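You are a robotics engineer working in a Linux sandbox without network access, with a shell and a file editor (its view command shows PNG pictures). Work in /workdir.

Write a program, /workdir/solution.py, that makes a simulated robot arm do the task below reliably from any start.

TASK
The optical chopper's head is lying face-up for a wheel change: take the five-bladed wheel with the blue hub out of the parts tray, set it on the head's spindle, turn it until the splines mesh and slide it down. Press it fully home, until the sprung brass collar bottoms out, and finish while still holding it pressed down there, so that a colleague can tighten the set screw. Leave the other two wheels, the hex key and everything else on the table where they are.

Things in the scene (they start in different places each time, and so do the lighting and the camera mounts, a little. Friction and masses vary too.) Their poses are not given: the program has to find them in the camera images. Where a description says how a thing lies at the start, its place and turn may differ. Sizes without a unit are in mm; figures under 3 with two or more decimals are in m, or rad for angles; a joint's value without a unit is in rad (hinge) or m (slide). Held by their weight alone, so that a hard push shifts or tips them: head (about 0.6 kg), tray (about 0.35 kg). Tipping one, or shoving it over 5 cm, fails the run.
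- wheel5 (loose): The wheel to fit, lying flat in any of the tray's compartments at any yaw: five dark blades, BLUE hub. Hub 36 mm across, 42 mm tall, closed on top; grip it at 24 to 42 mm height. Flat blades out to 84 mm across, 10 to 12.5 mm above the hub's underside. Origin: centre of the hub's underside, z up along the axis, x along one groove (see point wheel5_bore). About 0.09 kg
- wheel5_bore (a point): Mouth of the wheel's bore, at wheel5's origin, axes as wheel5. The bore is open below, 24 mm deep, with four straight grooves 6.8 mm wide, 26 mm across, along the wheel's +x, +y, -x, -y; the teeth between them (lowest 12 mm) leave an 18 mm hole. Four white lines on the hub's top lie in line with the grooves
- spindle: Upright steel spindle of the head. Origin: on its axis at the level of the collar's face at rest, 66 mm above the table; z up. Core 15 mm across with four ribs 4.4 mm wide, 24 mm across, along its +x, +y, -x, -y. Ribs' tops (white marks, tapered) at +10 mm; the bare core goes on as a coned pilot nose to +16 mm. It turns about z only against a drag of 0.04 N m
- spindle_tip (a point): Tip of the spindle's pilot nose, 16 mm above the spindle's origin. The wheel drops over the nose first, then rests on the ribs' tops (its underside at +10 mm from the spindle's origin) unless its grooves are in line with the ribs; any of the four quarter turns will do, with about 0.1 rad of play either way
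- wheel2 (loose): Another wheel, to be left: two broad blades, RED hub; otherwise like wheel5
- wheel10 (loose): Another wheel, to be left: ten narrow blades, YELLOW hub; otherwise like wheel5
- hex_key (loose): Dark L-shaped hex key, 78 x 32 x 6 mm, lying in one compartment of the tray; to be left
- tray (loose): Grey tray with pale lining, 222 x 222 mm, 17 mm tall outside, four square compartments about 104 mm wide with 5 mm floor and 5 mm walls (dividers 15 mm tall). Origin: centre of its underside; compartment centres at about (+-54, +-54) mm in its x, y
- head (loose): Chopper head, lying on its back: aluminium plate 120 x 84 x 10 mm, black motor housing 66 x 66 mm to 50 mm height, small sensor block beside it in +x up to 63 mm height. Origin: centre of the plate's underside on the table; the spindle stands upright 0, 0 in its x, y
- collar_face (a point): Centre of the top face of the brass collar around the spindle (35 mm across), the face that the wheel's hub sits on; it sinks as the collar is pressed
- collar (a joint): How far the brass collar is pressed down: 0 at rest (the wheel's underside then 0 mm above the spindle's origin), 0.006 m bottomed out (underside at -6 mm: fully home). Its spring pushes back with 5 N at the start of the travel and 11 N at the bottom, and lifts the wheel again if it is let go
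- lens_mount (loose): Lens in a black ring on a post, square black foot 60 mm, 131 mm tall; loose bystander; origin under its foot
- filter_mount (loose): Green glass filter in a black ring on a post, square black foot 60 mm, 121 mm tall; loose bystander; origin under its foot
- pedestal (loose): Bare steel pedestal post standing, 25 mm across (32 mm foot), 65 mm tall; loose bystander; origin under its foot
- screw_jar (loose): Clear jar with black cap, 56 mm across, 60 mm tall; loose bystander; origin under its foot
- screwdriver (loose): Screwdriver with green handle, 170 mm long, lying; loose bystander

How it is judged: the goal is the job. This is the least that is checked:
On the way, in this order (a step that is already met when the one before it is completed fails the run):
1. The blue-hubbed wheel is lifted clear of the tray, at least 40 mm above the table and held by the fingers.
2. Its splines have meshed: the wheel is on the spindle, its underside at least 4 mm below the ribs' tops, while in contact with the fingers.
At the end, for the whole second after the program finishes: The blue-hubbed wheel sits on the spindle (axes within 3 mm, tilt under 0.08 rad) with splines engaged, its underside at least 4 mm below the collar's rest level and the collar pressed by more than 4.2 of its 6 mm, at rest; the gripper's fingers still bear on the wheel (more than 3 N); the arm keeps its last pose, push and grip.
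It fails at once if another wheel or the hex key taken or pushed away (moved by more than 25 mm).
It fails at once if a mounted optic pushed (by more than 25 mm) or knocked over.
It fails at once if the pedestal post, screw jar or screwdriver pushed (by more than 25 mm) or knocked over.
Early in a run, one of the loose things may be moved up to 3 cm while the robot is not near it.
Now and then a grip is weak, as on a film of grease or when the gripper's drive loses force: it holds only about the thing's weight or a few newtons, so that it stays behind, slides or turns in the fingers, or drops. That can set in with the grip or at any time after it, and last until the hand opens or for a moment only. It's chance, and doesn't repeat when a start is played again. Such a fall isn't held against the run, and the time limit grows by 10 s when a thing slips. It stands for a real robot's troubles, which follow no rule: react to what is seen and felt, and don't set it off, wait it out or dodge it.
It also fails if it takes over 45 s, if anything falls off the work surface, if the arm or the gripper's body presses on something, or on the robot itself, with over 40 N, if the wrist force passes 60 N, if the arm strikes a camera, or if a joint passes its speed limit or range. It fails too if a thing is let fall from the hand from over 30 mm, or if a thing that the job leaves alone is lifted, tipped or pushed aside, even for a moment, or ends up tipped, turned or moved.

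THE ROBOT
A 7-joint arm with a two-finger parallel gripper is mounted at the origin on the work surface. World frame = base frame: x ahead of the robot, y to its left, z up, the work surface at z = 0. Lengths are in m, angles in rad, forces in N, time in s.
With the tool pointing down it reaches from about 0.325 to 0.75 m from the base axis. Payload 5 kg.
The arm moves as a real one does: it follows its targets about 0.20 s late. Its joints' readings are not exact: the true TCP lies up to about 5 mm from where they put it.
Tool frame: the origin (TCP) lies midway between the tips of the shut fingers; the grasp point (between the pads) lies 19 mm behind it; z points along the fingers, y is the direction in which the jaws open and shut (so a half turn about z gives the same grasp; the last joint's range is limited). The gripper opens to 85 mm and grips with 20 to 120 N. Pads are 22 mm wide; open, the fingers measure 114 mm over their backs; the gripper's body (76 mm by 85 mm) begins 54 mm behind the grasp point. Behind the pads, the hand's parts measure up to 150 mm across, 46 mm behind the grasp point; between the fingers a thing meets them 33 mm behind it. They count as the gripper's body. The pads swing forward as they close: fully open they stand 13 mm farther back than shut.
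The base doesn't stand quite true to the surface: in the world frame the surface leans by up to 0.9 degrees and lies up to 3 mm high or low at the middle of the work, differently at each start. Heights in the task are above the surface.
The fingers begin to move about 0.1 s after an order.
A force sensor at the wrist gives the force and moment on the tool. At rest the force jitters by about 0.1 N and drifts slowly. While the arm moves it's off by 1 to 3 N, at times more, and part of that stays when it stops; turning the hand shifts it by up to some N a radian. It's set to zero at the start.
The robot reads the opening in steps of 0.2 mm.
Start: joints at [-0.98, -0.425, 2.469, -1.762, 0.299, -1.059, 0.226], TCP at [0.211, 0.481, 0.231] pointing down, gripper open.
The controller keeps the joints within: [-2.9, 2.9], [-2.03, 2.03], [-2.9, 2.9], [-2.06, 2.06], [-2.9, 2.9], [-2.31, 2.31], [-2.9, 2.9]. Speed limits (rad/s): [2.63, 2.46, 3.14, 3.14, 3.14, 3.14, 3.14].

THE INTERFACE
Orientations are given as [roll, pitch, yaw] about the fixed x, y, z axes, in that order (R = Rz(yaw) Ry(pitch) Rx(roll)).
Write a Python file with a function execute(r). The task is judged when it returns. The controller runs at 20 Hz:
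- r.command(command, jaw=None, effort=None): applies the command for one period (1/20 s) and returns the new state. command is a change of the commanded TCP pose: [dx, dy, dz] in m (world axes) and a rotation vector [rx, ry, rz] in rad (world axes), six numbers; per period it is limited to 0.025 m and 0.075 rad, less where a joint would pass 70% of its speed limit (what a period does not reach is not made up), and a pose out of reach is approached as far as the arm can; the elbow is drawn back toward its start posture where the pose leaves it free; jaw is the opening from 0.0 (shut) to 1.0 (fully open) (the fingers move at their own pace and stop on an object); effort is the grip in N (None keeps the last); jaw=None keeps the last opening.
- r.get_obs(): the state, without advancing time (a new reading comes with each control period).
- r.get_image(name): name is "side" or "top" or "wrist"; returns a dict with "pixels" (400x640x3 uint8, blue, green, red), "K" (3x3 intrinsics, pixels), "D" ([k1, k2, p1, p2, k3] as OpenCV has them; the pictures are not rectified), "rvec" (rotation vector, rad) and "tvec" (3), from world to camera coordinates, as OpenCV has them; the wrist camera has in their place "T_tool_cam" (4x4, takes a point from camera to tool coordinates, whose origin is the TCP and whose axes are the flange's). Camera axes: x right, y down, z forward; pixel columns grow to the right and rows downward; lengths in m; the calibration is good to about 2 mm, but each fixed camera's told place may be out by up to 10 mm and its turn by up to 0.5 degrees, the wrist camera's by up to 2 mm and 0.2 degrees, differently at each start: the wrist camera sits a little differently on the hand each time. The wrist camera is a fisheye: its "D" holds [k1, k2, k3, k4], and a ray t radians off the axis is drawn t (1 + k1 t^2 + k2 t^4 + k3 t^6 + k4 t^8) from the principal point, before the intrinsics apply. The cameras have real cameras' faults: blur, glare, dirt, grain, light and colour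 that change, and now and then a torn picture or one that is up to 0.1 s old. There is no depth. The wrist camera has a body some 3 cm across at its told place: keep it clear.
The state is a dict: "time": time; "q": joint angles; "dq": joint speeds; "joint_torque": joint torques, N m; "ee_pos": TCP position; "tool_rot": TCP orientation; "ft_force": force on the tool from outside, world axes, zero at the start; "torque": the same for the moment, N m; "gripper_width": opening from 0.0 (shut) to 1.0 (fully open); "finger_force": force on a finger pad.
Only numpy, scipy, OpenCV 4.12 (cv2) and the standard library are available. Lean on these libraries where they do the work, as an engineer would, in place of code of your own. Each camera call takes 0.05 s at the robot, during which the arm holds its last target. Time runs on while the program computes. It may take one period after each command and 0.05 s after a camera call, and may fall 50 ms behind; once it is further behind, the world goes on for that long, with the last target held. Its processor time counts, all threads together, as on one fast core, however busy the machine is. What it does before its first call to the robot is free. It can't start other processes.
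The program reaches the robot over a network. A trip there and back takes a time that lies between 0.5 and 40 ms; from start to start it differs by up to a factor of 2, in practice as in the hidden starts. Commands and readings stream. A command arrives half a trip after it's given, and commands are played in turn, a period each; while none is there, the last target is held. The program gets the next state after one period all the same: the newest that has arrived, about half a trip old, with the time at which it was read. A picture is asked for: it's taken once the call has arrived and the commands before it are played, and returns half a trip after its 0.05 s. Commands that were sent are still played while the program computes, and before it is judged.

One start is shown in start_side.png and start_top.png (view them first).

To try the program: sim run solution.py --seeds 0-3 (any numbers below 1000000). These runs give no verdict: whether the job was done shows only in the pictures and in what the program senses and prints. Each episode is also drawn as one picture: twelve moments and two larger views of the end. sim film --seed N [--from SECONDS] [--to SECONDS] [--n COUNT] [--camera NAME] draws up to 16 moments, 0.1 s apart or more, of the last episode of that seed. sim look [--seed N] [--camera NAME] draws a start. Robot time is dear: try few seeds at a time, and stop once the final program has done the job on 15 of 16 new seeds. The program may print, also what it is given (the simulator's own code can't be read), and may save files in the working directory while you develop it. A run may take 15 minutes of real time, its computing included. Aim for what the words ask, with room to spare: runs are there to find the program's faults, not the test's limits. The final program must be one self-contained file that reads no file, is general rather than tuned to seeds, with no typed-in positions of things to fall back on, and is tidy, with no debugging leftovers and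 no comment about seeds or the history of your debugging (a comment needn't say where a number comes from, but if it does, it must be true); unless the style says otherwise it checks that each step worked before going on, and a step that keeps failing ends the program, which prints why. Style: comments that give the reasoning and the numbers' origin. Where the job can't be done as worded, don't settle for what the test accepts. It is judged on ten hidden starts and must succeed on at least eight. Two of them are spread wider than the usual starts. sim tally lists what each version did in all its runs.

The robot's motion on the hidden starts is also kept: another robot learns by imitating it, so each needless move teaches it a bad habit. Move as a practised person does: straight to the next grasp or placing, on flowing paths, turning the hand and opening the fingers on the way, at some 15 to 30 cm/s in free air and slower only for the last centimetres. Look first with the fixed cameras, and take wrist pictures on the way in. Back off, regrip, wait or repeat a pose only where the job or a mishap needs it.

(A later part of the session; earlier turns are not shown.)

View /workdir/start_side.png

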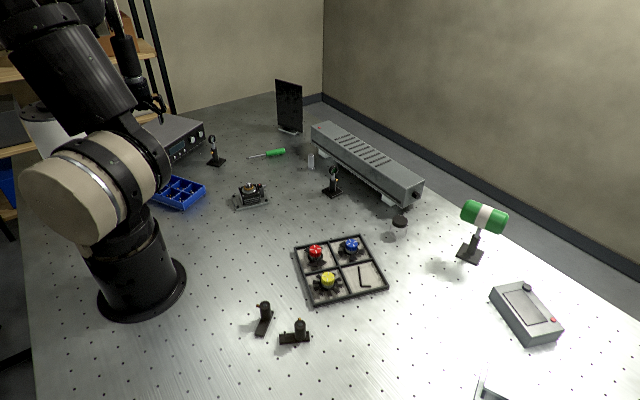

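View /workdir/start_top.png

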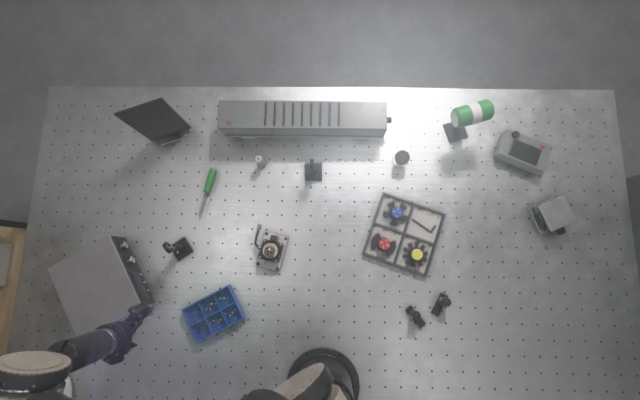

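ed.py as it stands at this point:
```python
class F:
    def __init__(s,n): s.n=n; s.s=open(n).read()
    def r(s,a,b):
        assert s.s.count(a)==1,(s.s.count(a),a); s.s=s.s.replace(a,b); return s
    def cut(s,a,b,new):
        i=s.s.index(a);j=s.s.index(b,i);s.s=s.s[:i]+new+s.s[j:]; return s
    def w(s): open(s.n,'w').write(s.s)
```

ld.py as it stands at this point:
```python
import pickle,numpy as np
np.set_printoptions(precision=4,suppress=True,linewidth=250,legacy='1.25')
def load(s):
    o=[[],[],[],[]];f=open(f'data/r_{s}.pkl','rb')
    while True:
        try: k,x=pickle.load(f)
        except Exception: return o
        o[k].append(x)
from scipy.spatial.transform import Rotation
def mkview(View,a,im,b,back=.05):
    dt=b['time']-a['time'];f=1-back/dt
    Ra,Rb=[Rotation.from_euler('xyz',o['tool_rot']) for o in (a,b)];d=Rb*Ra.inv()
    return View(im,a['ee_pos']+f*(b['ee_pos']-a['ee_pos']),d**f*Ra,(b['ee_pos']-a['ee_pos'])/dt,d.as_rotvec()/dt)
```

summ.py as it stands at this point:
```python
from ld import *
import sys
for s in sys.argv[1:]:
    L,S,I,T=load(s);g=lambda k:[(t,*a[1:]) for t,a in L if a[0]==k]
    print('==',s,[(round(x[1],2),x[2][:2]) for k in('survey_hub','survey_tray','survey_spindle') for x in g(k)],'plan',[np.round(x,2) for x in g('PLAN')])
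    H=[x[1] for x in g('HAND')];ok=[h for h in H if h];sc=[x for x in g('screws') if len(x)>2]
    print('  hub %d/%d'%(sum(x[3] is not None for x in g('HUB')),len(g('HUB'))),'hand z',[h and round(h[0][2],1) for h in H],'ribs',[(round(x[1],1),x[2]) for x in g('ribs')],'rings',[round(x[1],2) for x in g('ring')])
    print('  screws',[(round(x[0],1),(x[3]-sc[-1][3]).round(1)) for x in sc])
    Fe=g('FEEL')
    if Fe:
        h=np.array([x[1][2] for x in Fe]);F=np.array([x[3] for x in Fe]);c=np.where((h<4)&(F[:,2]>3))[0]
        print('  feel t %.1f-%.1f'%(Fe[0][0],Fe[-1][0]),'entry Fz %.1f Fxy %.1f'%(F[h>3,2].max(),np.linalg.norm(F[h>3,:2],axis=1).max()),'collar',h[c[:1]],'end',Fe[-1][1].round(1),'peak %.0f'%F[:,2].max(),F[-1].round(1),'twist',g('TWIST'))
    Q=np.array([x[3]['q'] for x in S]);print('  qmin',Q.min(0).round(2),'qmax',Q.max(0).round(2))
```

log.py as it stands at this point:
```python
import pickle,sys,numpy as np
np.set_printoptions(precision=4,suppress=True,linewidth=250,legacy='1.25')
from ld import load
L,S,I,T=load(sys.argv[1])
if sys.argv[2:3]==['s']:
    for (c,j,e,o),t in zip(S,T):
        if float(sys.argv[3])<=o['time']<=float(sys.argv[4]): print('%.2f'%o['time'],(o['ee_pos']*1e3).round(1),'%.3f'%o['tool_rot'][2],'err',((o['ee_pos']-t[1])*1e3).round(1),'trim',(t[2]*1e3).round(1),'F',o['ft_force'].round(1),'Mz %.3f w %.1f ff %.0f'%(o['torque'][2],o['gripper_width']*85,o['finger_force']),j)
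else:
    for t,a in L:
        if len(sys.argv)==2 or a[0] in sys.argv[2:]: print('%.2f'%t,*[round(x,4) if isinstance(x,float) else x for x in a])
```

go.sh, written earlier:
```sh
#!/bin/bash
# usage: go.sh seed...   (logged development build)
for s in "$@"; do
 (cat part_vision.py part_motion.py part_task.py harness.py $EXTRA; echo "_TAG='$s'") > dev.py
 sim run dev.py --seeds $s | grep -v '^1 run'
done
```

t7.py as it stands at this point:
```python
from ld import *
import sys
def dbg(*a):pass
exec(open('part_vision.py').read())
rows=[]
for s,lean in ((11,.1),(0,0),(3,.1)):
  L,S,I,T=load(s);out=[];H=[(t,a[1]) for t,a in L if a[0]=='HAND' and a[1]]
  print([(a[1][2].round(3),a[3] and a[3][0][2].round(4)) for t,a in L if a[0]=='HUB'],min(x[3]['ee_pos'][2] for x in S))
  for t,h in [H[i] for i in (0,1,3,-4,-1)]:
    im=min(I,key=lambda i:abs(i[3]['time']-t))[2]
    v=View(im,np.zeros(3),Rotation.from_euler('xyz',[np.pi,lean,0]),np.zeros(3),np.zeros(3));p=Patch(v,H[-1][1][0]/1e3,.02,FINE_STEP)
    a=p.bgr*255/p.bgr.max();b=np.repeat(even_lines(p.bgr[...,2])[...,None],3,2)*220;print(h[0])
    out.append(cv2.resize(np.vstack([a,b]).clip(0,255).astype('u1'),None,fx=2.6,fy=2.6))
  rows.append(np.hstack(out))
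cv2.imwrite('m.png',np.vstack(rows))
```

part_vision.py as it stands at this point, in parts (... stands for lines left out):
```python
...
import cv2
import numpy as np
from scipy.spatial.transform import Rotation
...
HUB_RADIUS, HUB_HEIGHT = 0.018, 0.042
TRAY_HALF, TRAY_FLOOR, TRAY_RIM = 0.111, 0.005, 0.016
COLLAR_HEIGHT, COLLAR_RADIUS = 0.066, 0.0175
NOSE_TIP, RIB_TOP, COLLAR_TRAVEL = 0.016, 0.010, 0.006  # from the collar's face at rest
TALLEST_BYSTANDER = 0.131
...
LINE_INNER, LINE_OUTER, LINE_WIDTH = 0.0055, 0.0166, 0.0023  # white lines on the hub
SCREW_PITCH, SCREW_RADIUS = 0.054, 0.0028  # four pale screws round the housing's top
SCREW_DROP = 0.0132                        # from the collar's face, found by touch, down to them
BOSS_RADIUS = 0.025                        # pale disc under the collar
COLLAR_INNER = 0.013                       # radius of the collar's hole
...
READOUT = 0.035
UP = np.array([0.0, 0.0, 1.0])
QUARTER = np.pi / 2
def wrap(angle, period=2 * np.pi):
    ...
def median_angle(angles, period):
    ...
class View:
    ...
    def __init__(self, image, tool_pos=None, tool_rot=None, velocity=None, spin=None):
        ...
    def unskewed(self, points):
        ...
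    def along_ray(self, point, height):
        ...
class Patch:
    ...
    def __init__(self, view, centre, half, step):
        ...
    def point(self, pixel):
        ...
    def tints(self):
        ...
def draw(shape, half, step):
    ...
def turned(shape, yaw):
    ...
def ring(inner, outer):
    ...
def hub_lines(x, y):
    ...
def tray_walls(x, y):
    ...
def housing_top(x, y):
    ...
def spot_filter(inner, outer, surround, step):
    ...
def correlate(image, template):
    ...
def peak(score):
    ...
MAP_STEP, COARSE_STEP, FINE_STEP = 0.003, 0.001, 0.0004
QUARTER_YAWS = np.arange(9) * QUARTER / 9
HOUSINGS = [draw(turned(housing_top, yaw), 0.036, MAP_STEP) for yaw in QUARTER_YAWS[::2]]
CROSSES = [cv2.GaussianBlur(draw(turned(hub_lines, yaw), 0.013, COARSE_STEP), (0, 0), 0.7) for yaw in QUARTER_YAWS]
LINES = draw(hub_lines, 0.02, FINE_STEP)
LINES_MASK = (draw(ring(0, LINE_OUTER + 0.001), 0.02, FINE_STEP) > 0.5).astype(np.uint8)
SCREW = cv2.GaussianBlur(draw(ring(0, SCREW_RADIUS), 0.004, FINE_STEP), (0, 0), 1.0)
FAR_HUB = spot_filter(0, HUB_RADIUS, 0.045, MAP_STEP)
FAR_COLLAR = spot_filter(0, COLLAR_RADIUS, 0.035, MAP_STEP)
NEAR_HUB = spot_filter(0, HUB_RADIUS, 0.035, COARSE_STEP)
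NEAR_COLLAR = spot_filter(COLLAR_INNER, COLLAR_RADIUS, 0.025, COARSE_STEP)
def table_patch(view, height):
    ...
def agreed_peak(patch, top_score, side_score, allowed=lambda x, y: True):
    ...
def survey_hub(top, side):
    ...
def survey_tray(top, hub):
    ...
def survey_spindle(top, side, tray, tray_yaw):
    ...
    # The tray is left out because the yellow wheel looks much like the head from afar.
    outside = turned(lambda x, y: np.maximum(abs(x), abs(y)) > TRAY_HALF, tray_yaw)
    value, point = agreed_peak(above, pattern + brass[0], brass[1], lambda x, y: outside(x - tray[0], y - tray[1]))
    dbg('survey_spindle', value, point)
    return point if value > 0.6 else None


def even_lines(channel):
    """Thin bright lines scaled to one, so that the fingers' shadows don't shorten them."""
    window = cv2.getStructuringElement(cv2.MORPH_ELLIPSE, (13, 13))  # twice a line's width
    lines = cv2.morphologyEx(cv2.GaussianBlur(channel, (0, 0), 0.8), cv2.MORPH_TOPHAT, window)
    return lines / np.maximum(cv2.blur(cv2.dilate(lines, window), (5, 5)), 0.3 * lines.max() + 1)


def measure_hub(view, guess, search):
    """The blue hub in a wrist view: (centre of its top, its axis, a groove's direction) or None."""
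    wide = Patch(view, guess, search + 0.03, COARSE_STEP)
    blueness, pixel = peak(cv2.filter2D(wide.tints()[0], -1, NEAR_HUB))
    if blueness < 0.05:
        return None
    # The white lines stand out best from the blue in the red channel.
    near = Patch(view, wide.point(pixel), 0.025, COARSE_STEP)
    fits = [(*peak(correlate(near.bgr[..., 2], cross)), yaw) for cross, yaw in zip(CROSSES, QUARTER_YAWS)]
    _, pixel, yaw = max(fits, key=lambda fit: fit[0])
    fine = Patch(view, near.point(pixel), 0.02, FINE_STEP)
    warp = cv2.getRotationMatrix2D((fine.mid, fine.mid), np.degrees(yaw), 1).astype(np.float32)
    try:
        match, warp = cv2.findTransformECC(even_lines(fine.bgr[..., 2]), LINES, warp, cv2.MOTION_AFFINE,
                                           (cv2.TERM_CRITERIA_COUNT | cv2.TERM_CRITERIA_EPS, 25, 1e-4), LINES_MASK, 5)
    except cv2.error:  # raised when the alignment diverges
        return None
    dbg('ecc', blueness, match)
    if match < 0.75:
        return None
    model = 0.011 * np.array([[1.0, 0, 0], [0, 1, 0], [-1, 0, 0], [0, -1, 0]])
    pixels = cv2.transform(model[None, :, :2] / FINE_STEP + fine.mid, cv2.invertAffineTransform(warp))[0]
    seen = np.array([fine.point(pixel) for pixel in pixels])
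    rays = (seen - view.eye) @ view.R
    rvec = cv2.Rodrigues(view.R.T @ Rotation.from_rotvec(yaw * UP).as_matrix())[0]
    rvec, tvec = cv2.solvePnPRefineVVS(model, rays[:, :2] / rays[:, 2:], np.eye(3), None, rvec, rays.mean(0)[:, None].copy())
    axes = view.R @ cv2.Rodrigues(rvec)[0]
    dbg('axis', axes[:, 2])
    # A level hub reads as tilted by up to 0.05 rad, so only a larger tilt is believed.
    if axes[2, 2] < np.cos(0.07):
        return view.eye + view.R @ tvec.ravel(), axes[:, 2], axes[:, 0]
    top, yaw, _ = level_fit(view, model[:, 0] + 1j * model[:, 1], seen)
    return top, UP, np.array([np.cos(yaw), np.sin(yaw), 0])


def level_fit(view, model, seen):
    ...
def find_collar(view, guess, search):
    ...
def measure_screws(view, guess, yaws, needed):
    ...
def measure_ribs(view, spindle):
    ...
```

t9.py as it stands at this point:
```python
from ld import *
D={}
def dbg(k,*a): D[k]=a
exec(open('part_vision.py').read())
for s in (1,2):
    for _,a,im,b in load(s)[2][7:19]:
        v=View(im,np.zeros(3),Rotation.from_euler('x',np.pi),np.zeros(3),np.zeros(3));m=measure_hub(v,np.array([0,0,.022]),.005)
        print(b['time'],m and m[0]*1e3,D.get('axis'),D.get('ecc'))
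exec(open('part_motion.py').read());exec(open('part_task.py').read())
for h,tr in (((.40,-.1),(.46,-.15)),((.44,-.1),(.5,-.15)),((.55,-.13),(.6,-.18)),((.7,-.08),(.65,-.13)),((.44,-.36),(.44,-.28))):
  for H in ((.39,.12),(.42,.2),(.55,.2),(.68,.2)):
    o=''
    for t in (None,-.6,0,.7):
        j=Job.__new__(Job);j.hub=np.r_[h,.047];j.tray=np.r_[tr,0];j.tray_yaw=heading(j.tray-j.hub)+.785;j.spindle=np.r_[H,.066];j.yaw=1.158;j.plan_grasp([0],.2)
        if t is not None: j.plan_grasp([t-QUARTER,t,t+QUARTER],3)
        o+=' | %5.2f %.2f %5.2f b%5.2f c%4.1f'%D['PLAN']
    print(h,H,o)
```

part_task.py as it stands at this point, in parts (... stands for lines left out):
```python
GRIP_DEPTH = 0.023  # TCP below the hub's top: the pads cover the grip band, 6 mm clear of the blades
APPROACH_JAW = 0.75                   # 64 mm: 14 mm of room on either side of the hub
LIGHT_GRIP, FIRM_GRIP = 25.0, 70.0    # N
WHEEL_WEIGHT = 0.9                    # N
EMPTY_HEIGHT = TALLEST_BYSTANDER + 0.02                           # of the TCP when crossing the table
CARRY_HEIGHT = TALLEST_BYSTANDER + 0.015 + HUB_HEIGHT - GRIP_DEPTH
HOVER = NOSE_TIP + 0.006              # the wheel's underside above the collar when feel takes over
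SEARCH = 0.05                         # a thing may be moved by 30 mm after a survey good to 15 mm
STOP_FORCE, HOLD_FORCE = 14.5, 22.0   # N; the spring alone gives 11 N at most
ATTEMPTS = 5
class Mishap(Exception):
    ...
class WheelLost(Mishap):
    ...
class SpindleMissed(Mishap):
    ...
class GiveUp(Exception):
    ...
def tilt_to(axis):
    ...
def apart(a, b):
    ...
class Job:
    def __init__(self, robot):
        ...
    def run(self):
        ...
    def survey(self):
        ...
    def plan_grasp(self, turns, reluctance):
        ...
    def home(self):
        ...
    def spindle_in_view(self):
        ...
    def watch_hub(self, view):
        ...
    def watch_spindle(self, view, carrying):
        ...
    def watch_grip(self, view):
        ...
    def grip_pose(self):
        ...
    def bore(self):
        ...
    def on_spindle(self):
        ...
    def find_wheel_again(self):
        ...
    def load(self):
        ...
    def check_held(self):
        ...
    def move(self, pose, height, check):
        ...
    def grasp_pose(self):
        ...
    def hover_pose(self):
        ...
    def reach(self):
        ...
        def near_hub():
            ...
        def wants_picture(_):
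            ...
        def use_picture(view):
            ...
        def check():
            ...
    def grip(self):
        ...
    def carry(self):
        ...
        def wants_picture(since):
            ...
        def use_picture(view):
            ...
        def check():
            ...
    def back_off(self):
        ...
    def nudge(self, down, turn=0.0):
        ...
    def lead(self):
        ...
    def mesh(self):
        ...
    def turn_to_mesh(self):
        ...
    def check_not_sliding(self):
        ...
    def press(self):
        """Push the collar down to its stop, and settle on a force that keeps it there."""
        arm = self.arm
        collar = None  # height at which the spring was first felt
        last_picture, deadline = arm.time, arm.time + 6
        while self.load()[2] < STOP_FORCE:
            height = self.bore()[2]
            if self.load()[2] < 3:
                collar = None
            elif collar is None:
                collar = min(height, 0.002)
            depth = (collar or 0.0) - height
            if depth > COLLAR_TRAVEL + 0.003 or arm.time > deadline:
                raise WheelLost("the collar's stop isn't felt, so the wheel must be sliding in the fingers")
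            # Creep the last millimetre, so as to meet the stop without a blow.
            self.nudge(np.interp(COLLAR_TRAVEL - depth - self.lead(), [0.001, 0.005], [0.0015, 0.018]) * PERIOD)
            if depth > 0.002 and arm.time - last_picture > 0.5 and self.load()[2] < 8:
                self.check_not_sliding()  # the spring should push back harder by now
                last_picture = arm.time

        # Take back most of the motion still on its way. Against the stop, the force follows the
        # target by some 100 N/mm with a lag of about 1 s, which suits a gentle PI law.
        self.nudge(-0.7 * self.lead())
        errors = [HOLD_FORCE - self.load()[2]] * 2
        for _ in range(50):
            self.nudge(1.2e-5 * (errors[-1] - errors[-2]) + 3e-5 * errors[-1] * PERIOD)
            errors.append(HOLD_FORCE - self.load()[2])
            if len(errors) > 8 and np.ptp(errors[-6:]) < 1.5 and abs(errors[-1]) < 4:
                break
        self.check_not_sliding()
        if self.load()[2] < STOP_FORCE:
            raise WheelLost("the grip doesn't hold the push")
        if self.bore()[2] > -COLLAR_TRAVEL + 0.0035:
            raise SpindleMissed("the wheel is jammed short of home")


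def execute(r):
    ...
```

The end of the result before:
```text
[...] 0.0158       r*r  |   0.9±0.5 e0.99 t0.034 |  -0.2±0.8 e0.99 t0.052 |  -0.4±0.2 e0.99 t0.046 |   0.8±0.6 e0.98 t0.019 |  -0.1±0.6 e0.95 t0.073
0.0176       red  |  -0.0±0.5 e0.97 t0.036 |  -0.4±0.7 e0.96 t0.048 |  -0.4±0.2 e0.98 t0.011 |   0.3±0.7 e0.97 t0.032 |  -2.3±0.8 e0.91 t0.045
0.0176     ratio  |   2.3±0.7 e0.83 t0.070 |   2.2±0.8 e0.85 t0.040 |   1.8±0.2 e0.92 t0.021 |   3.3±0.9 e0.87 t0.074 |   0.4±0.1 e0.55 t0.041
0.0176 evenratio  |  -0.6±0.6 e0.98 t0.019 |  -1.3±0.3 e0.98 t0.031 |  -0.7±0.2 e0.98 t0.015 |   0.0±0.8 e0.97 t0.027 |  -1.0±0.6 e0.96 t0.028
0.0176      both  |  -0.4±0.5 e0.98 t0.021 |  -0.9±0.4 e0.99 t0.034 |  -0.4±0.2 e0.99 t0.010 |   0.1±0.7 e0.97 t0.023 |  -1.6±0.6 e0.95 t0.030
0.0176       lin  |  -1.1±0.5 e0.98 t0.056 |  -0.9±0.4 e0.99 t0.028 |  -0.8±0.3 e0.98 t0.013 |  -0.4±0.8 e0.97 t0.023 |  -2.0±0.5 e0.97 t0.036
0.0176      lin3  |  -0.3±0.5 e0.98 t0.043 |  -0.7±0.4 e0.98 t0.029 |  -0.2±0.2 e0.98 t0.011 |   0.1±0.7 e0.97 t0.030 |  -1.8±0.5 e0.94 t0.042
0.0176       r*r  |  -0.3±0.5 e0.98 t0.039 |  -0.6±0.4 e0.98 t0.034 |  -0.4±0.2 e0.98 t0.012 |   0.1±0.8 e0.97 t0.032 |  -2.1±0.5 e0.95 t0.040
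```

```bash
cd /workdir; python3 - <<'E'
from ed import F
f=F('part_vision.py')
f.r("0.0166","0.0165")
f.cut("def even_lines","\n\ndef measure_hub",'''def white_lines(patch):
    """Thin white lines on blue, scaled to one wherever they lie.

    The ratio of red to blue outlasts both the fingers' shadows and a sheen on the hub.
    """
    blue, _, red = cv2.split(patch.bgr)
    whiteness = cv2.GaussianBlur((red + 4) / (np.maximum(blue, red) + 8), (0, 0), 0.00032 / patch.step)
    window = cv2.getStructuringElement(cv2.MORPH_ELLIPSE, (2 * int(np.ceil(LINE_WIDTH / patch.step)) + 1,) * 2)
    lines = cv2.morphologyEx(whiteness, cv2.MORPH_TOPHAT, window)
    return lines / np.maximum(cv2.blur(cv2.dilate(lines, window), (5, 5)), 0.3 * lines.max() + 0.005)
''')
f.r("    # The white lines stand out best from the blue in the red channel.\n","").r("wide.point(pixel), 0.025,","wide.point(pixel), 0.028,")
f.r("    fits = [(*peak(correlate(near.bgr[..., 2], cross))","    lines = white_lines(near)\n    fits = [(*peak(correlate(lines, cross))").r("even_lines(fine.bgr[..., 2])","white_lines(fine)")
f.w()
f=F('part_task.py')
f.r("and self.load()[2] < 8:","and self.load()[2] < 2 + 1000 * depth:").r("# the spring should push back harder by now","# that is 3 N less than the spring gives at this depth")
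f.w()
E
cat > t11.py <<'E'
from ld import *
import sys
D={}
def dbg(k,*a): D[k]=a
exec(open('part_vision.py').read())
for s in sys.argv[1:]:
  L,S,I,T=load(s);H=[(t,a) for t,a in L if a[0]=='HUB'];g=[a[3][0] for t,a in H if a[3]][-1];o=''
  for t,a in H:
    _,a,im,b=min(I,key=lambda i:abs(i[3]['time']-t));D.clear();m=measure_hub(mkview(View,a,im,b),g+[.02,.01,.005],.05);o+=' %s e%.2f'%(m and ((m[0]-g)*1e3).round(1),D.get('ecc',[0,0])[1])
  print(s,o)
E
python3 t11.py 0 1 2 3 11; ./go.sh 4 5 8 10 14 15 | grep -v drawn; python3 summ.py 4 5 8 10 14 15
```

```text
0  None e0.39 [-1.6  1.1 -1.5] e0.92 [-1.2  1.1 -1.5] e0.97 [-1.   0.5 -1.7] e0.96 [-0.7  0.3 -1.2] e0.96 [-1.  -0.2 -1.7] e0.97 [-0.6 -0.2 -1.2] e0.98
1  None e0.00 [-0.2  1.7  1.1] e0.95 [-0.2  1.1  0.1] e0.97 [-0.3  0.4 -0.6] e0.98 [-0.4 -0.6 -2.3] e0.98 [-0.4 -0.5 -0.9] e0.98 [-0.3 -0.6 -0.9] e0.98
2  None e0.70 [1.3 2.  3.6] e0.96 [0.8 1.1 1.6] e0.97 [0.6 0.6 1.3] e0.98 [0.5 0.3 0.9] e0.98 [0.6 0.3 0.9] e0.98
3  None e0.61 [-1.3  0.6 -2.9] e0.95 [-1.1  0.8 -2.8] e0.96 [-0.4  0.6 -1.5] e0.97 [-0.4  0.3 -1. ] e0.97 [0.3 0.2 0.3] e0.97 [0.3 0.1 0.3] e0.97
11  None e0.71 [2.3 2.9 4.3] e0.97 [0.9 1.5 0.6] e0.98 [0.7 1.1 0.3] e0.99 [1.5 1.2 1.9] e0.99 [1.3 0.9 1.8] e0.99 [1.6 1.  2.3] e0.98
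seed 4: ran (13.68 s, 0.12 s of it while the program computed)
  peaks (forces smoothed over 0.04 s; joint_speed as a share of its limit): {'wrist_N': 22.88, 'joint_speed': 0.29}
  printed:
    The wheel is home, held down with 23 N.
    after [-2.1 -1.  21.8] 78.39 73; after [-1.  -0.1 22.8] 78.37 73; after [-1.1 -0.4 22.3] 78.38 73; 
seed 5: ran (13.31 s, 0.07 s of it while the program computed)
  peaks (forces smoothed over 0.04 s; joint_speed as a share of its limit): {'wrist_N': 20.46, 'joint_speed': 0.28}
  printed:
    The wheel is home, held down with 20 N.
    after [-1.  -3.3 19.4] 79.37 73; after [-1.3 -2.6 19.6] 79.39 73; after [-1.9 -1.9 20.1] 79.35 73; 
seed 8: ran (12.87 s, 0.12 s of it while the program computed)
  peaks (forces smoothed over 0.04 s; joint_speed as a share of its limit): {'wrist_N': 23.41, 'joint_speed': 0.31}
  printed:
    The wheel is home, held down with 20 N.
    after [-5.2  3.4 19.5] 78.28 73; after [-5.1  3.3 19.7] 78.3 73; after [-5.1  3.3 19.5] 78.28 73; 
seed 10: ran (17.42 s, 0.12 s of it while the program computed)
  peaks (forces smoothed over 0.04 s; joint_speed as a share of its limit): {'wrist_N': 24.25, 'joint_speed': 0.3}
  printed:
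    5.6 s: the wheel slipped out of the fingers
    The wheel is home, held down with 21 N.
    after [-4.   1.7 20.3] 80.46 73; after [-4.5  1.3 20. ] 80.46 73; after [-4.4  1.4 20.1] 80.46 73; 
seed 14: ran (15.6 s, 0.11 s of it while the program computed)
  peaks (forces smoothed over 0.04 s; joint_speed as a share of its limit): {'wrist_N': 18.56, 'joint_speed': 0.27}
  printed:
    The wheel is home, held down with 18 N.
    after [-5.2  1.8 16.9] 78.78 73; after [-5.4  1.9 17.3] 78.78 73; after [-5.5  1.8 17.1] 78.77 73; 
seed 15: ran (15.22 s, 0.12 s of it while the program computed)
  peaks (forces smoothed over 0.04 s; joint_speed as a share of its limit): {'wrist_N': 24.51, 'joint_speed': 0.28}
  printed:
    The wheel is home, held down with 22 N.
    after [-5.6 -1.  20.8] 80.6 72; after [-5.6 -0.8 21.1] 80.6 72; after [-5.6 -0.8 20.9] 80.61 72; 
== 4 [(0.47, array([ 0.624, -0.099])), (0.53, array([ 0.561, -0.141])), (1.36, array([0.519, 0.138]))] plan [array([0.14, 0.91, 0.  , 0.91, 1.08, 0.27]), array([3.08, 0.76, 0.  , 1.79, 0.2 , 0.62])]
  hub 7/7 hand z [24.5, 25.0, 24.4, 24.5, 25.2, 25.3, 25.0, 24.4, 24.4, 24.3] ribs [(0.2, 70), (0.2, 77), (0.4, 65)] rings [0.09, 0.11, 0.12, 0.11, 0.11, 0.12]
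  screws [(2.8, array([-16.1,   7.4,   1.8])), (6.5, array([ 0. ,  0.1, -0.1])), (6.7, array([-0.1,  0.3,  0.2])), (6.9, array([-0. , -0.2, -0.2])), (7.1, array([-0.3, -0. , -0.1])), (7.6, array([0., 0., 0.]))]
  feel t 7.7-11.3 entry Fz 1.6 Fxy 1.9 collar [0.7901] end [-0.2  0.4 -4.9] peak 23 [-4.6 -0.9 22.8] twist []
  qmin [-2.65 -0.99  2.47 -1.96  0.22 -1.06 -1.41] qmax [-0.98 -0.39  2.81 -1.41  0.46 -0.74  0.23]
== 5 [(0.4, array([ 0.573, -0.042])), (0.55, array([ 0.516, -0.09 ])), (1.18, array([0.588, 0.183]))] plan [array([0.12, 1.16, 0.  , 1.16, 0.35, 0.03]), array([2.9 , 1.16, 0.  , 1.21, 0.3 , 0.02])]
  hub 6/7 hand z [22.2, 21.3, 22.3, 21.3, 21.5, 22.3, 21.6, 21.8, 21.8, 22.6] ribs [(0.4, 26), (0.5, 36), (1.0, 35)] rings [0.12, 0.11, 0.13, 0.12]
  screws [(2.0, array([ 24.9, -12.4,  -0.9])), (5.9, array([0.5, 0.7, 1. ])), (6.2, array([0.4, 0.6, 1. ])), (6.6, array([-0.1,  0.2,  0.2])), (6.8, array([0. , 0.2, 0.3])), (7.0, array([0., 0., 0.]))]
  feel t 7.2-10.9 entry Fz 3.2 Fxy 1.6 collar [-1.5398] end [-0.   0.5 -7.5] peak 20 [-1.3 -2.5 19.7] twist []
  qmin [-2.51 -0.86  2.47 -1.96  0.29 -1.06 -1.1 ] qmax [-0.98 -0.4   2.79 -1.53  0.43 -0.67  0.23]
== 8 [(0.41, array([ 0.597, -0.087])), (0.58, array([ 0.54 , -0.138])), (1.27, array([0.612, 0.069]))] plan [array([0.13, 1.16, 0.  , 1.16, 0.32, 0.02]), array([3.17, 1.16, 0.  , 0.86, 0.51, 0.1 ])]
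  hub 6/7 hand z [24.7, 23.6, 24.3, 23.7, 24.0, 23.3, 22.8, 22.8, 23.0] ribs [(0.4, 77), (0.2, 57), (0.6, 71), (0.8, 72)] rings [0.1, 0.12, 0.11, 0.13, 0.12]
  screws [(2.6, array([ 0.3, -3. , -0.4])), (5.9, array([ 0.2, -0.5,  0.1])), (6.1, array([ 0.5, -0.1,  1.1])), (6.3, array([-0. , -0. ,  0.2])), (6.6, array([ 0.2,  0.7, -0.6])), (6.8, array([0., 0., 0.]))]
  feel t 7.2-10.5 entry Fz 1.0 Fxy 1.1 collar [1.8067] end [-0.   0.3 -4.2] peak 24 [-3.7  1.9 20.7] twist []
  qmin [-2.6  -0.9   2.47 -1.96  0.29 -1.07 -1.16] qmax [-0.98 -0.39  2.79 -1.41  0.48 -0.73  0.23]
== 10 [(0.47, array([ 0.702, -0.102])), (0.45, array([ 0.672, -0.171])), (1.35, array([0.612, 0.129]))] plan [array([0.12, 1.36, 0.  , 1.36, 0.58, 0.08]), array([3.13, 1.01, 0.  , 1.78, 0.18, 0.73])]
  hub 13/13 hand z [22.6, -9.3, 22.3, 22.4, 23.2, 22.8, 22.3, 21.8, 21.6, 21.5, 21.6, 21.5, 21.4, 21.4, 21.5, 22.1] ribs [(0.7, 3), (0.5, 4), (1.2, 3)] rings [0.1, 0.13, 0.13, 0.12]
  screws [(2.4, array([-7.3, 18.8, -0.7])), (9.3, array([ 0.6, -1.8,  1. ])), (9.6, array([0.2, 0.1, 2.4])), (9.8, array([-0. ,  0.2,  1.7])), (10.0, array([-0.2,  0.2,  0.6])), (10.2, array([-0.1, -0. ,  0. ])), (10.6, array([0. , 0.1, 0.8])), (10.8, array([0. , 0.2, 0.5])), (11.0, array([0.1, 0.3, 0.7])), (11.2, array([0., 0., 0.]))]
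  feel t 11.3-15.0 entry Fz 6.3 Fxy 2.1 collar [-0.4376] end [ 0.2  0.1 -6.5] peak 25 [-3.8  1.8 21.4] twist []
  qmin [-2.77 -1.14  2.47 -1.95  0.28 -1.19 -1.8 ] qmax [-0.98 -0.37  2.84 -1.03  0.51 -0.87  0.23]
== 14 [(0.37, array([ 0.567, -0.216])), (0.69, array([ 0.615, -0.156])), (1.18, array([0.657, 0.162]))] plan [array([0.12, 1.11, 0.  , 1.11, 0.23, 0.01])]
  hub 6/7 hand z [22.6, 22.2, 22.3, 22.5, 22.4, 22.3, 22.1, 22.4, 22.6, 22.9, 23.3, 23.1, 23.6, 23.1] ribs [(0.5, 74), (1.0, 74)] rings [0.14, 0.13]
  screws [(7.2, array([-0.4, -1. , -1.1])), (7.5, array([-0.3, -0.7, -0.3])), (7.7, array([-0.2, -0.5, -0.1])), (7.9, array([-0.2, -0.2, -0.1])), (8.1, array([-0.2,  0.1, -0.3])), (8.3, array([-0. ,  0.1,  0.2])), (8.5, array([-0.1,  0.1, -0. ])), (8.8, array([0.1, 0. , 0.3])), (8.9, array([0., 0., 0.]))]
  feel t 9.0-13.2 entry Fz 0.9 Fxy 1.3 collar [0.6409] end [ 0.3 -0.4 -5.3] peak 18 [-4.9  1.3 18.1] twist []
  qmin [-2.85 -1.05  2.47 -1.96  0.29 -1.2  -1.37] qmax [-0.98 -0.39  2.77 -1.08  0.56 -0.76  0.23]
== 15 [(0.45, array([ 0.612, -0.282])), (0.69, array([ 0.558, -0.228])), (1.29, array([0.525, 0.231]))] plan [array([0.12, 1.06, 0.  , 1.06, 0.68, 0.09]), array([ 3.81,  1.01,  0.  ,  1.89, -0.15,  0.4 ])]
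  hub 6/7 hand z [21.2, 22.6, 22.2, 23.6, 23.2, 21.7, 21.6, 21.4, 21.5, 21.4, 21.4, 21.1, 20.9] ribs [(0.2, 67), (0.5, 60), (0.8, 67), (0.8, 66)] rings [0.05, 0.09, 0.12, 0.14, 0.12]
  screws [(1.9, array([-19.9, -16.3,  -4.6])), (8.0, array([ 0. , -0.6, -2. ])), (8.2, array([-0.1, -0.5, -2. ])), (8.5, array([-0.1, -0.3, -1.6])), (8.7, array([-0. , -0.4, -1.1])), (8.9, array([-0.3,  0.1,  0.3])), (9.1, array([-0.1,  0. ,  0.1])), (9.3, array([0., 0., 0.]))]
  feel t 9.4-12.8 entry Fz 1.1 Fxy 1.7 collar [0.288] end [-0.1 -0.  -5.4] peak 27 [-3.6 -0.9 22. ] twist []
  qmin [-2.89 -1.17  2.38 -1.96  0.29 -1.15 -1.59] qmax [-0.98 -0.38  2.69 -1.22  0.74 -0.84  0.23]
```

```bash
cd /workdir; cat > t12.py <<'E'
from ld import *
import sys
def dbg(k,*a): pass
exec(open('part_vision.py').read())
out=[]
for s in sys.argv[1:]:
  L,S,I,T=load(s)
  for k,(t,a) in enumerate(L):
    if a[0]!='ribs': continue
    _,aa,im,b=min(I,key=lambda i:abs(i[3]['time']-t));v=mkview(View,aa,im,b);p=Patch(v,L[k-1][1][3]/1e3+RIB_TOP*UP,.02,.0002)
    c=(p.bgr*255/np.percentile(p.bgr,99.7)).clip(0,255).astype('u1')
    for q in range(4):
        u=np.radians(a[2]+90*q);cv2.line(c,*[(int(100+r*np.cos(u)),int(100+r*np.sin(u))) for r in (70,95)],(0,255,0))
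    cv2.putText(c,f'{s} {a[2]} {a[1]:.1f} v{np.linalg.norm(v.velocity):.2f}',(2,14),0,.5,(0,255,255));out.append(c)
out+=[out[0]*0]*(-len(out)%8)
cv2.imwrite('m.png',np.vstack([np.hstack(out[i:i+8]) for i in range(0,len(out),8)]))
E
python3 t12.py 0 1 3 4 5 8 10 11 14 15; python3 log.py 14 s 7.6 9.1; python3 log.py 10 s 4.9 8
```

View /workdir/m.png

```text
7.60 [659.  132.9 152.7] 0.979 err [-16.1  -2.6   4.3] trim [ 1.2  0.8  2.7  3.4 -3.8 -0.6] F [-1.5  0.8 -2.1] Mz 0.000 w 33.6 ff 71 None
7.72 [666.8 135.8 149.3] 0.885 err [-10.8  -0.7   2.8] trim [ 1.   0.9  2.5  3.2 -3.4 -1.1] F [ 0.5  0.7 -1.6] Mz 0.009 w 33.6 ff 71 None
7.77 [669.7 135.4 147.6] 0.849 err [-9.6 -1.4  2.1] trim [ 0.8  1.1  2.3  3.1 -3.  -0.6] F [-0.6  0.4 -1.1] Mz 0.006 w 33.6 ff 71 None
7.82 [671.7 135.2 146. ] 0.810 err [-8.7 -2.7  2. ] trim [ 0.7  1.1  2.   2.7 -2.6  0.4] F [-0.6  1.3 -1.4] Mz 0.005 w 33.6 ff 71 None
7.93 [676.1 136.3 144. ] 0.707 err [-5.2 -3.6  2.4] trim [ 0.5  1.   1.7  2.2 -2.2  0.1] F [ 0.8  1.2 -1.1] Mz -0.003 w 33.6 ff 71 None
7.98 [677.7 136.5 143.2] 0.670 err [-4.4 -5.2  4.3] trim [ 0.3  1.   1.4  2.  -1.8  0.4] F [ 1.7  0.7 -0.9] Mz -0.003 w 33.6 ff 71 None
8.03 [678.8 137.  142.4] 0.630 err [-4.  -7.6  8.7] trim [ 0.2  0.9  1.2  1.7 -1.5  1.3] F [ 0.7  1.7 -0.2] Mz -0.005 w 33.6 ff 71 None
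8.15 [681.1 139.8 139.4] 0.528 err [-2.1 -6.8 11.1] trim [ 0.2  0.8  1.   1.5 -1.4  0.9] F [ 1.8  1.9 -0.5] Mz -0.010 w 33.6 ff 71 None
8.20 [681.6 141.  137.3] 0.495 err [-1.9 -6.5 12.3] trim [ 0.1  0.7  1.1  1.6 -1.3  1.1] F [ 0.2  1.3 -1. ] Mz -0.006 w 33.6 ff 71 None
8.25 [682.  142.4 134.6] 0.464 err [-1.6 -5.8 15. ] trim [ 0.1  0.5  1.1  1.5 -1.2  2. ] F [ 0.5  1.  -1.6] Mz 0.005 w 33.6 ff 71 None
8.37 [682.8 145.8 126.9] 0.404 err [-0.8 -2.7 11.8] trim [ 0.1  0.4  1.1  1.4 -1.   2.3] F [-1.   0.4 -0.5] Mz 0.004 w 33.6 ff 71 None
8.42 [683.1 146.6 123.9] 0.388 err [-0.5 -1.9 11.1] trim [ 0.   0.3  1.   1.3 -0.9  3.1] F [-1.  -0.4 -1.3] Mz 0.006 w 33.6 ff 71 None
8.47 [683.6 147.1 121.3] 0.374 err [ 0.1 -1.5 11.6] trim [-0.   0.3  1.   1.1 -0.7  4. ] F [-1.3  0.9 -1. ] Mz -0.001 w 33.6 ff 71 None
8.58 [683.6 148.6 114.7] 0.353 err [ 0.1 -0.1  7.1] trim [ 0.   0.2  1.   0.8 -0.7  4.5] F [-0.1 -0.1 -2.2] Mz -0.002 w 33.6 ff 71 None
8.63 [683.1 149.5 112.4] 0.348 err [-0.3  0.8  5.7] trim [ 0.   0.3  1.   0.8 -0.7  4.6] F [-1.   0.1 -1.9] Mz -0.011 w 33.6 ff 71 None
8.68 [683.  150.1 110.7] 0.344 err [-0.4  1.3  4.5] trim [-0.   0.4  1.   0.9 -0.6  4.7] F [ 0.1  0.5 -1.4] Mz 0.002 w 33.6 ff 71 None
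8.80 [683.3 149.7 107.8] 0.340 err [-0.1  0.9  1.7] trim [-0.1  0.6  0.9  1.1 -0.5  4.6] F [ 0.2  0.5 -0.8] Mz -0.001 w 33.6 ff 71 None
8.85 [683.3 149.4 107. ] 0.339 err [-0.1  0.6  0.9] trim [-0.1  0.7  1.   1.1 -0.5  4.3] F [-0.4  0.5 -1.3] Mz -0.001 w 33.6 ff 71 None
8.97 [683.4 148.4 105.7] 0.338 err [-0.  -0.3 -0.3] trim [-0.1  0.8  0.9  1.2 -0.5  3.9] F [-0.1  0.6 -1.7] Mz -0.007 w 33.6 ff 71 None
9.02 [683.4 148.3 105.5] 0.338 err [-0.  -0.4  0.4] trim [-0.1  0.7  0.9  1.1 -0.4  3.4] F [-0.3  1.  -1.4] Mz 0.006 w 33.6 ff 71 None
9.07 [683.5 148.2 105.5] 0.338 err [ 0.1 -0.5  1.2] trim [-0.1  0.7  0.9  1.1 -0.4  3.4] F [-0.6  0.8 -1.5] Mz 0.000 w 33.6 ff 71 None
4.93 [ 706.1 -108.3   22.4] 1.007 err [0.4 0.8 0. ] trim [ 0.  -0.4  1.   0.5 -0.5  0.2] F [-1.9  0.6 15.4] Mz -0.017 w 35.0 ff 26 0.0
5.05 [ 706.1 -108.3   22.3] 1.007 err [ 0.3  0.8 -1.7] trim [ 0.  -0.4  1.   0.5 -0.5  0.2] F [-0.6  0.   1.7] Mz -0.009 w 34.9 ff 26 None
5.10 [ 706.1 -108.1   22.2] 1.008 err [ 0.4  0.9 -5.1] trim [ 0.1 -0.2  1.   0.6 -0.6  0.1] F [-0.6 -0.2  0.2] Mz -0.013 w 35.0 ff 21 None
5.15 [ 706.1 -108.    22.2] 1.008 err [  0.3   1.  -10.1] trim [ 0.1 -0.1  1.   0.8 -0.6  0. ] F [-1.1  0.1 -0.6] Mz -0.011 w 35.7 ff 3 None
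5.20 [ 705.9 -108.1   22.7] 1.010 err [  0.2   0.9 -16.4] trim [ 0.2  0.   0.9  0.9 -0.7 -0. ] F [-0.6  0.6 -1.1] Mz -0.019 w 35.7 ff 2 None
5.25 [ 705.  -108.4   24. ] 1.013 err [ -0.7   0.6 -23.7] trim [ 0.2  0.1  0.8  1.  -0.6  0.1] F [-0.3  0.4 -0.8] Mz -0.003 w 35.7 ff 2 None
5.30 [ 704.  -108.6   26.7] 1.018 err [ -1.6   0.1 -31.2] trim [ 0.   0.1  0.6  1.  -0.3  0.3] F [ 0.6 -0.9 -0.7] Mz -0.002 w 35.7 ff 2 None
5.35 [ 703.2 -108.9   31.2] 1.026 err [ -2.1  -0.9 -38.7] trim [-0.2  0.1  0.4  0.9  0.5  0.6] F [ 0.4 -0.2 -1.5] Mz 0.007 w 35.7 ff 1 None
5.40 [ 703.1 -109.2   38.1] 1.035 err [ -1.6  -2.8 -45.1] trim [-0.6  0.1  0.1  0.8  1.4  1. ] F [ 1.3  0.1 -2. ] Mz 0.001 w 35.7 ff 1 None
5.45 [ 703.4 -109.5   47.3] 1.046 err [  0.7  -7.7 -58.3] trim [-0.8  0.1 -0.1  0.7  2.2  1.2] F [ 0.3 -0.8 -2.6] Mz -0.008 w 35.4 ff 0 None
5.56 [ 703.9 -108.1   74. ] 1.079 err [  4.4 -14.3 -55.8] trim [-1.  -0.  -0.2  0.6  2.7  1.4] F [-1.4  0.1 -0.9] Mz -0.010 w 18.7 ff 0 None
5.61 [ 704.5 -106.    87.5] 1.096 err [  4.9 -12.3 -42.2] trim [-1.1 -0.2 -0.   0.5  2.8  1.3] F [0.2 1.2 1.4] Mz -0.008 w 10.7 ff 0 0.75
5.66 [ 704.3 -103.4  100.9] 1.116 err [  4.7  -9.6 -28.8] trim [-1.1 -0.2 -0.   0.5  2.8  1.3] F [1.2 0.8 0.5] Mz 0.000 w 2.8 ff 0 0.75
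5.71 [ 704.2 -100.   113.3] 1.133 err [  4.6  -6.2 -16.4] trim [-1.1 -0.2 -0.   0.5  2.8  1.3] F [ 1.  -0.1  1. ] Mz -0.001 w 4.4 ff 0 0.75
5.76 [704.7 -96.6 123.4] 1.147 err [ 5.1 -2.8 -6.4] trim [-1.1 -0.2 -0.   0.5  2.8  1.3] F [-1.   0.2 -0.1] Mz -0.030 w 11.6 ff 0 0.75
5.81 [705. -94. 130.] 1.157 err [ 5.5 -0.2  0.2] trim [-1.1 -0.2 -0.   0.5  2.8  1.3] F [0.1 0.1 0.3] Mz 0.005 w 19.1 ff 0 0.75
5.86 [704.7 -92.5 133. ] 1.164 err [5.1 1.2 3.2] trim [-1.1 -0.2 -0.   0.5  2.8  1.3] F [0.9 0.3 0.7] Mz -0.000 w 26.5 ff 0 0.75
5.91 [703.7 -92.2 133. ] 1.167 err [4.2 1.5 3.2] trim [-1.1 -0.2 -0.   0.5  2.8  1.3] F [0.  1.3 0.2] Mz 0.003 w 34.0 ff 0 0.75
5.96 [702.5 -92.5 131.2] 1.169 err [2.9 1.2 1.5] trim [-1.1 -0.2 -0.   0.5  2.8  1.3] F [0.3 0.6 0.1] Mz 0.007 w 41.3 ff 0 0.75
6.08 [699.9 -93.7 126.2] 1.171 err [ 0.   1.3 -3.6] trim [-1.1 -0.2 -0.   0.5  2.8  1.3] F [-0.8  0.3 -0.1] Mz -0.009 w 58.7 ff 0 0.75
6.12 [699.4 -94.  125.2] 1.172 err [-1.2  3.9 -4.6] trim [-1.  -0.2 -0.6  0.3  3.1  1. ] F [-0.6 -0.4 -0.8] Mz -0.007 w 63.4 ff 0 0.75
6.17 [699.1 -94.2 125.2] 1.174 err [-2.7  9.1  0.9] trim [-1.  -0.2 -1.2 -0.   3.6  0.8] F [-0.4 -0.4 -0.5] Mz -0.007 w 63.8 ff 0 0.75
6.29 [701.  -97.  127.1] 1.198 err [-1.2  8.2 16.1] trim [-1.1 -0.3 -1.7 -0.4  4.1  0.9] F [-0.4 -1.1 -0.5] Mz -0.005 w 63.8 ff 0 0.75
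6.34 [701.8 -98.9 126.9] 1.211 err [-0.6  6.8 23.9] trim [-1.  -0.2 -1.7 -0.7  4.   1.9] F [ 0.2  0.4 -0.1] Mz -0.015 w 63.8 ff 0 0.75
6.39 [ 702.9 -101.2  125. ] 1.232 err [ 0.4  5.1 34.5] trim [-0.9 -0.1 -1.6 -0.7  3.6  2.4] F [-0.4 -1.   0.7] Mz -0.007 w 63.8 ff 0 0.75
6.51 [ 704.9 -105.   112.1] 1.307 err [ 2.3  1.6 33. ] trim [-0.7 -0.  -1.4 -0.6  2.9  3.6] F [ 1.2 -0.8  0. ] Mz -0.014 w 63.8 ff 0 0.75
6.56 [ 704.  -105.8  104.5] 1.339 err [ 1.4  0.9 31.7] trim [-0.3 -0.1 -0.7 -0.4  1.7  3.8] F [-1.8 -0.7 -0.4] Mz -0.018 w 63.8 ff 0 0.75
6.61 [ 703.6 -106.5   97.1] 1.378 err [ 1.   0.3 34. ] trim [-0.2 -0.2 -0.3 -0.1  1.1  3.1] F [-1.6 -0.5  0.4] Mz -0.013 w 63.8 ff 0 0.75
6.72 [ 703.2 -107.2   79.7] 1.486 err [ 0.7 -0.3 25.4] trim [-0.1 -0.3 -0.1  0.   0.9  3.6] F [ 0.6 -1.1  0.4] Mz -0.029 w 63.8 ff 0 0.75
6.78 [ 702.6 -107.1   73. ] 1.526 err [-0.  -0.3 23.4] trim [-0.1 -0.3  0.1  0.1  0.8  3. ] F [-0.6 -1.6  0.1] Mz -0.029 w 63.8 ff 0 0.75
6.83 [ 702.4 -107.2   67.1] 1.571 err [-0.2 -0.3 24.6] trim [-0.1 -0.4  0.2  0.1  1.   1.7] F [-1.4 -1.   0.8] Mz -0.031 w 63.8 ff 0 0.75
6.94 [ 702.8 -107.2   54.4] 1.678 err [ 0.1 -0.2 17.9] trim [-0.2 -0.4  0.1  0.2  1.2  1.7] F [-0.1 -1.6  1.1] Mz -0.044 w 63.8 ff 0 0.75
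6.99 [ 702.4 -107.2   49.6] 1.714 err [-0.2  0.  16.1] trim [-0.1 -0.4  0.3  0.2  1.2  0.8] F [-0.2 -0.3 -0.8] Mz -0.042 w 63.8 ff 0 0.75
7.04 [ 702.4 -107.2   45.4] 1.748 err [-0.3  0.1 16.1] trim [-0.1 -0.5  0.3  0.2  1.3 -0.7] F [ 1.2 -0.1  0. ] Mz -0.045 w 63.8 ff 0 0.75
7.16 [ 702.7 -107.5   36.8] 1.808 err [-0.1  0.1 10.6] trim [-0.2 -0.5  0.3  0.2  1.4 -1.4] F [ 0.3 -2.  -1.5] Mz -0.031 w 63.8 ff 0 0.75
7.21 [ 702.6 -107.9   33.8] 1.824 err [-0.3 -0.   8.9] trim [-0.2 -0.5  0.4  0.2  1.4 -2.6] F [ 0.5 -2.2 -0.9] Mz -0.035 w 63.8 ff 0 0.75
7.26 [ 702.6 -108.    31.2] 1.835 err [-0.3  0.1  7.7] trim [-0.2 -0.6  0.5  0.   1.5 -3.7] F [ 0.7 -3.  -0.3] Mz -0.053 w 63.8 ff 0 0.75
7.38 [ 702.7 -107.4   26.4] 1.848 err [-0.3  0.9  3.3] trim [-0.2 -0.7  0.5 -0.2  1.6 -4.4] F [-0.4 -1.1 -0.1] Mz -0.048 w 63.8 ff 0 0.75
7.42 [ 702.7 -107.3   25. ] 1.851 err [-0.8  1.4  2.1] trim [-0.2 -0.6  0.5 -0.1  1.6 -4.4] F [-0.2 -1.4 -0. ] Mz -0.051 w 63.8 ff 0 None
7.47 [ 702.7 -107.3   24.1] 1.853 err [-0.8  1.4  1.2] trim [-0.2 -0.5  0.4 -0.   1.6 -4.2] F [ 0.  -0.8 -0.2] Mz -0.037 w 63.8 ff 0 0.0
7.53 [ 702.6 -107.6   23.5] 1.854 err [-0.9  1.1  0.6] trim [-0.2 -0.5  0.4 -0.   1.6 -4.2] F [-0.4 -1.4  0.5] Mz -0.049 w 63.8 ff 0 0.0
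7.58 [ 702.6 -108.    23.2] 1.854 err [-0.9  0.7  0.3] trim [-0.2 -0.5  0.4 -0.   1.6 -4.2] F [-0.7 -1.6 -0.4] Mz -0.064 w 60.3 ff 0 0.0
7.62 [ 702.9 -108.3   23.2] 1.855 err [-0.6  0.4  0.3] trim [-0.2 -0.5  0.4 -0.   1.6 -4.2] F [-0.4 -1.5  0. ] Mz -0.059 w 53.1 ff 0 0.0
7.67 [ 703.2 -108.5   23.2] 1.855 err [-0.3  0.2  0.3] trim [-0.2 -0.5  0.4 -0.   1.6 -4.2] F [ 0.1 -1.6  0. ] Mz -0.053 w 45.7 ff 0 0.0
7.72 [ 703.4 -108.7   23.2] 1.855 err [-0.   0.   0.3] trim [-0.2 -0.5  0.4 -0.   1.6 -4.2] F [ 0.1 -1.7  0.5] Mz -0.056 w 38.2 ff 0 0.0
7.78 [ 703.7 -108.8   23.3] 1.855 err [ 0.2 -0.1  0.4] trim [-0.2 -0.5  0.4 -0.   1.6 -4.2] F [-1.3 -0.9 10.1] Mz -0.046 w 34.9 ff 25 0.0
7.83 [ 703.8 -108.8   23.4] 1.855 err [ 0.4 -0.1  0.5] trim [-0.2 -0.5  0.4 -0.   1.6 -4.2] F [-0.9 -1.8  3.1] Mz -0.050 w 34.9 ff 25 0.0
7.94 [ 703.9 -108.7   23.3] 1.855 err [ 0.4  0.  -1.2] trim [-0.2 -0.5  0.4 -0.   1.6 -4.2] F [-1.3 -2.7  7.6] Mz -0.045 w 34.9 ff 25 None
7.99 [ 704.  -108.6   23.4] 1.855 err [ 0.5  0.1 -4.5] trim [-0.1 -0.5  0.5  0.   1.3 -3.7] F [-1.2 -2.8  7.2] Mz -0.040 w 34.9 ff 25 None
```

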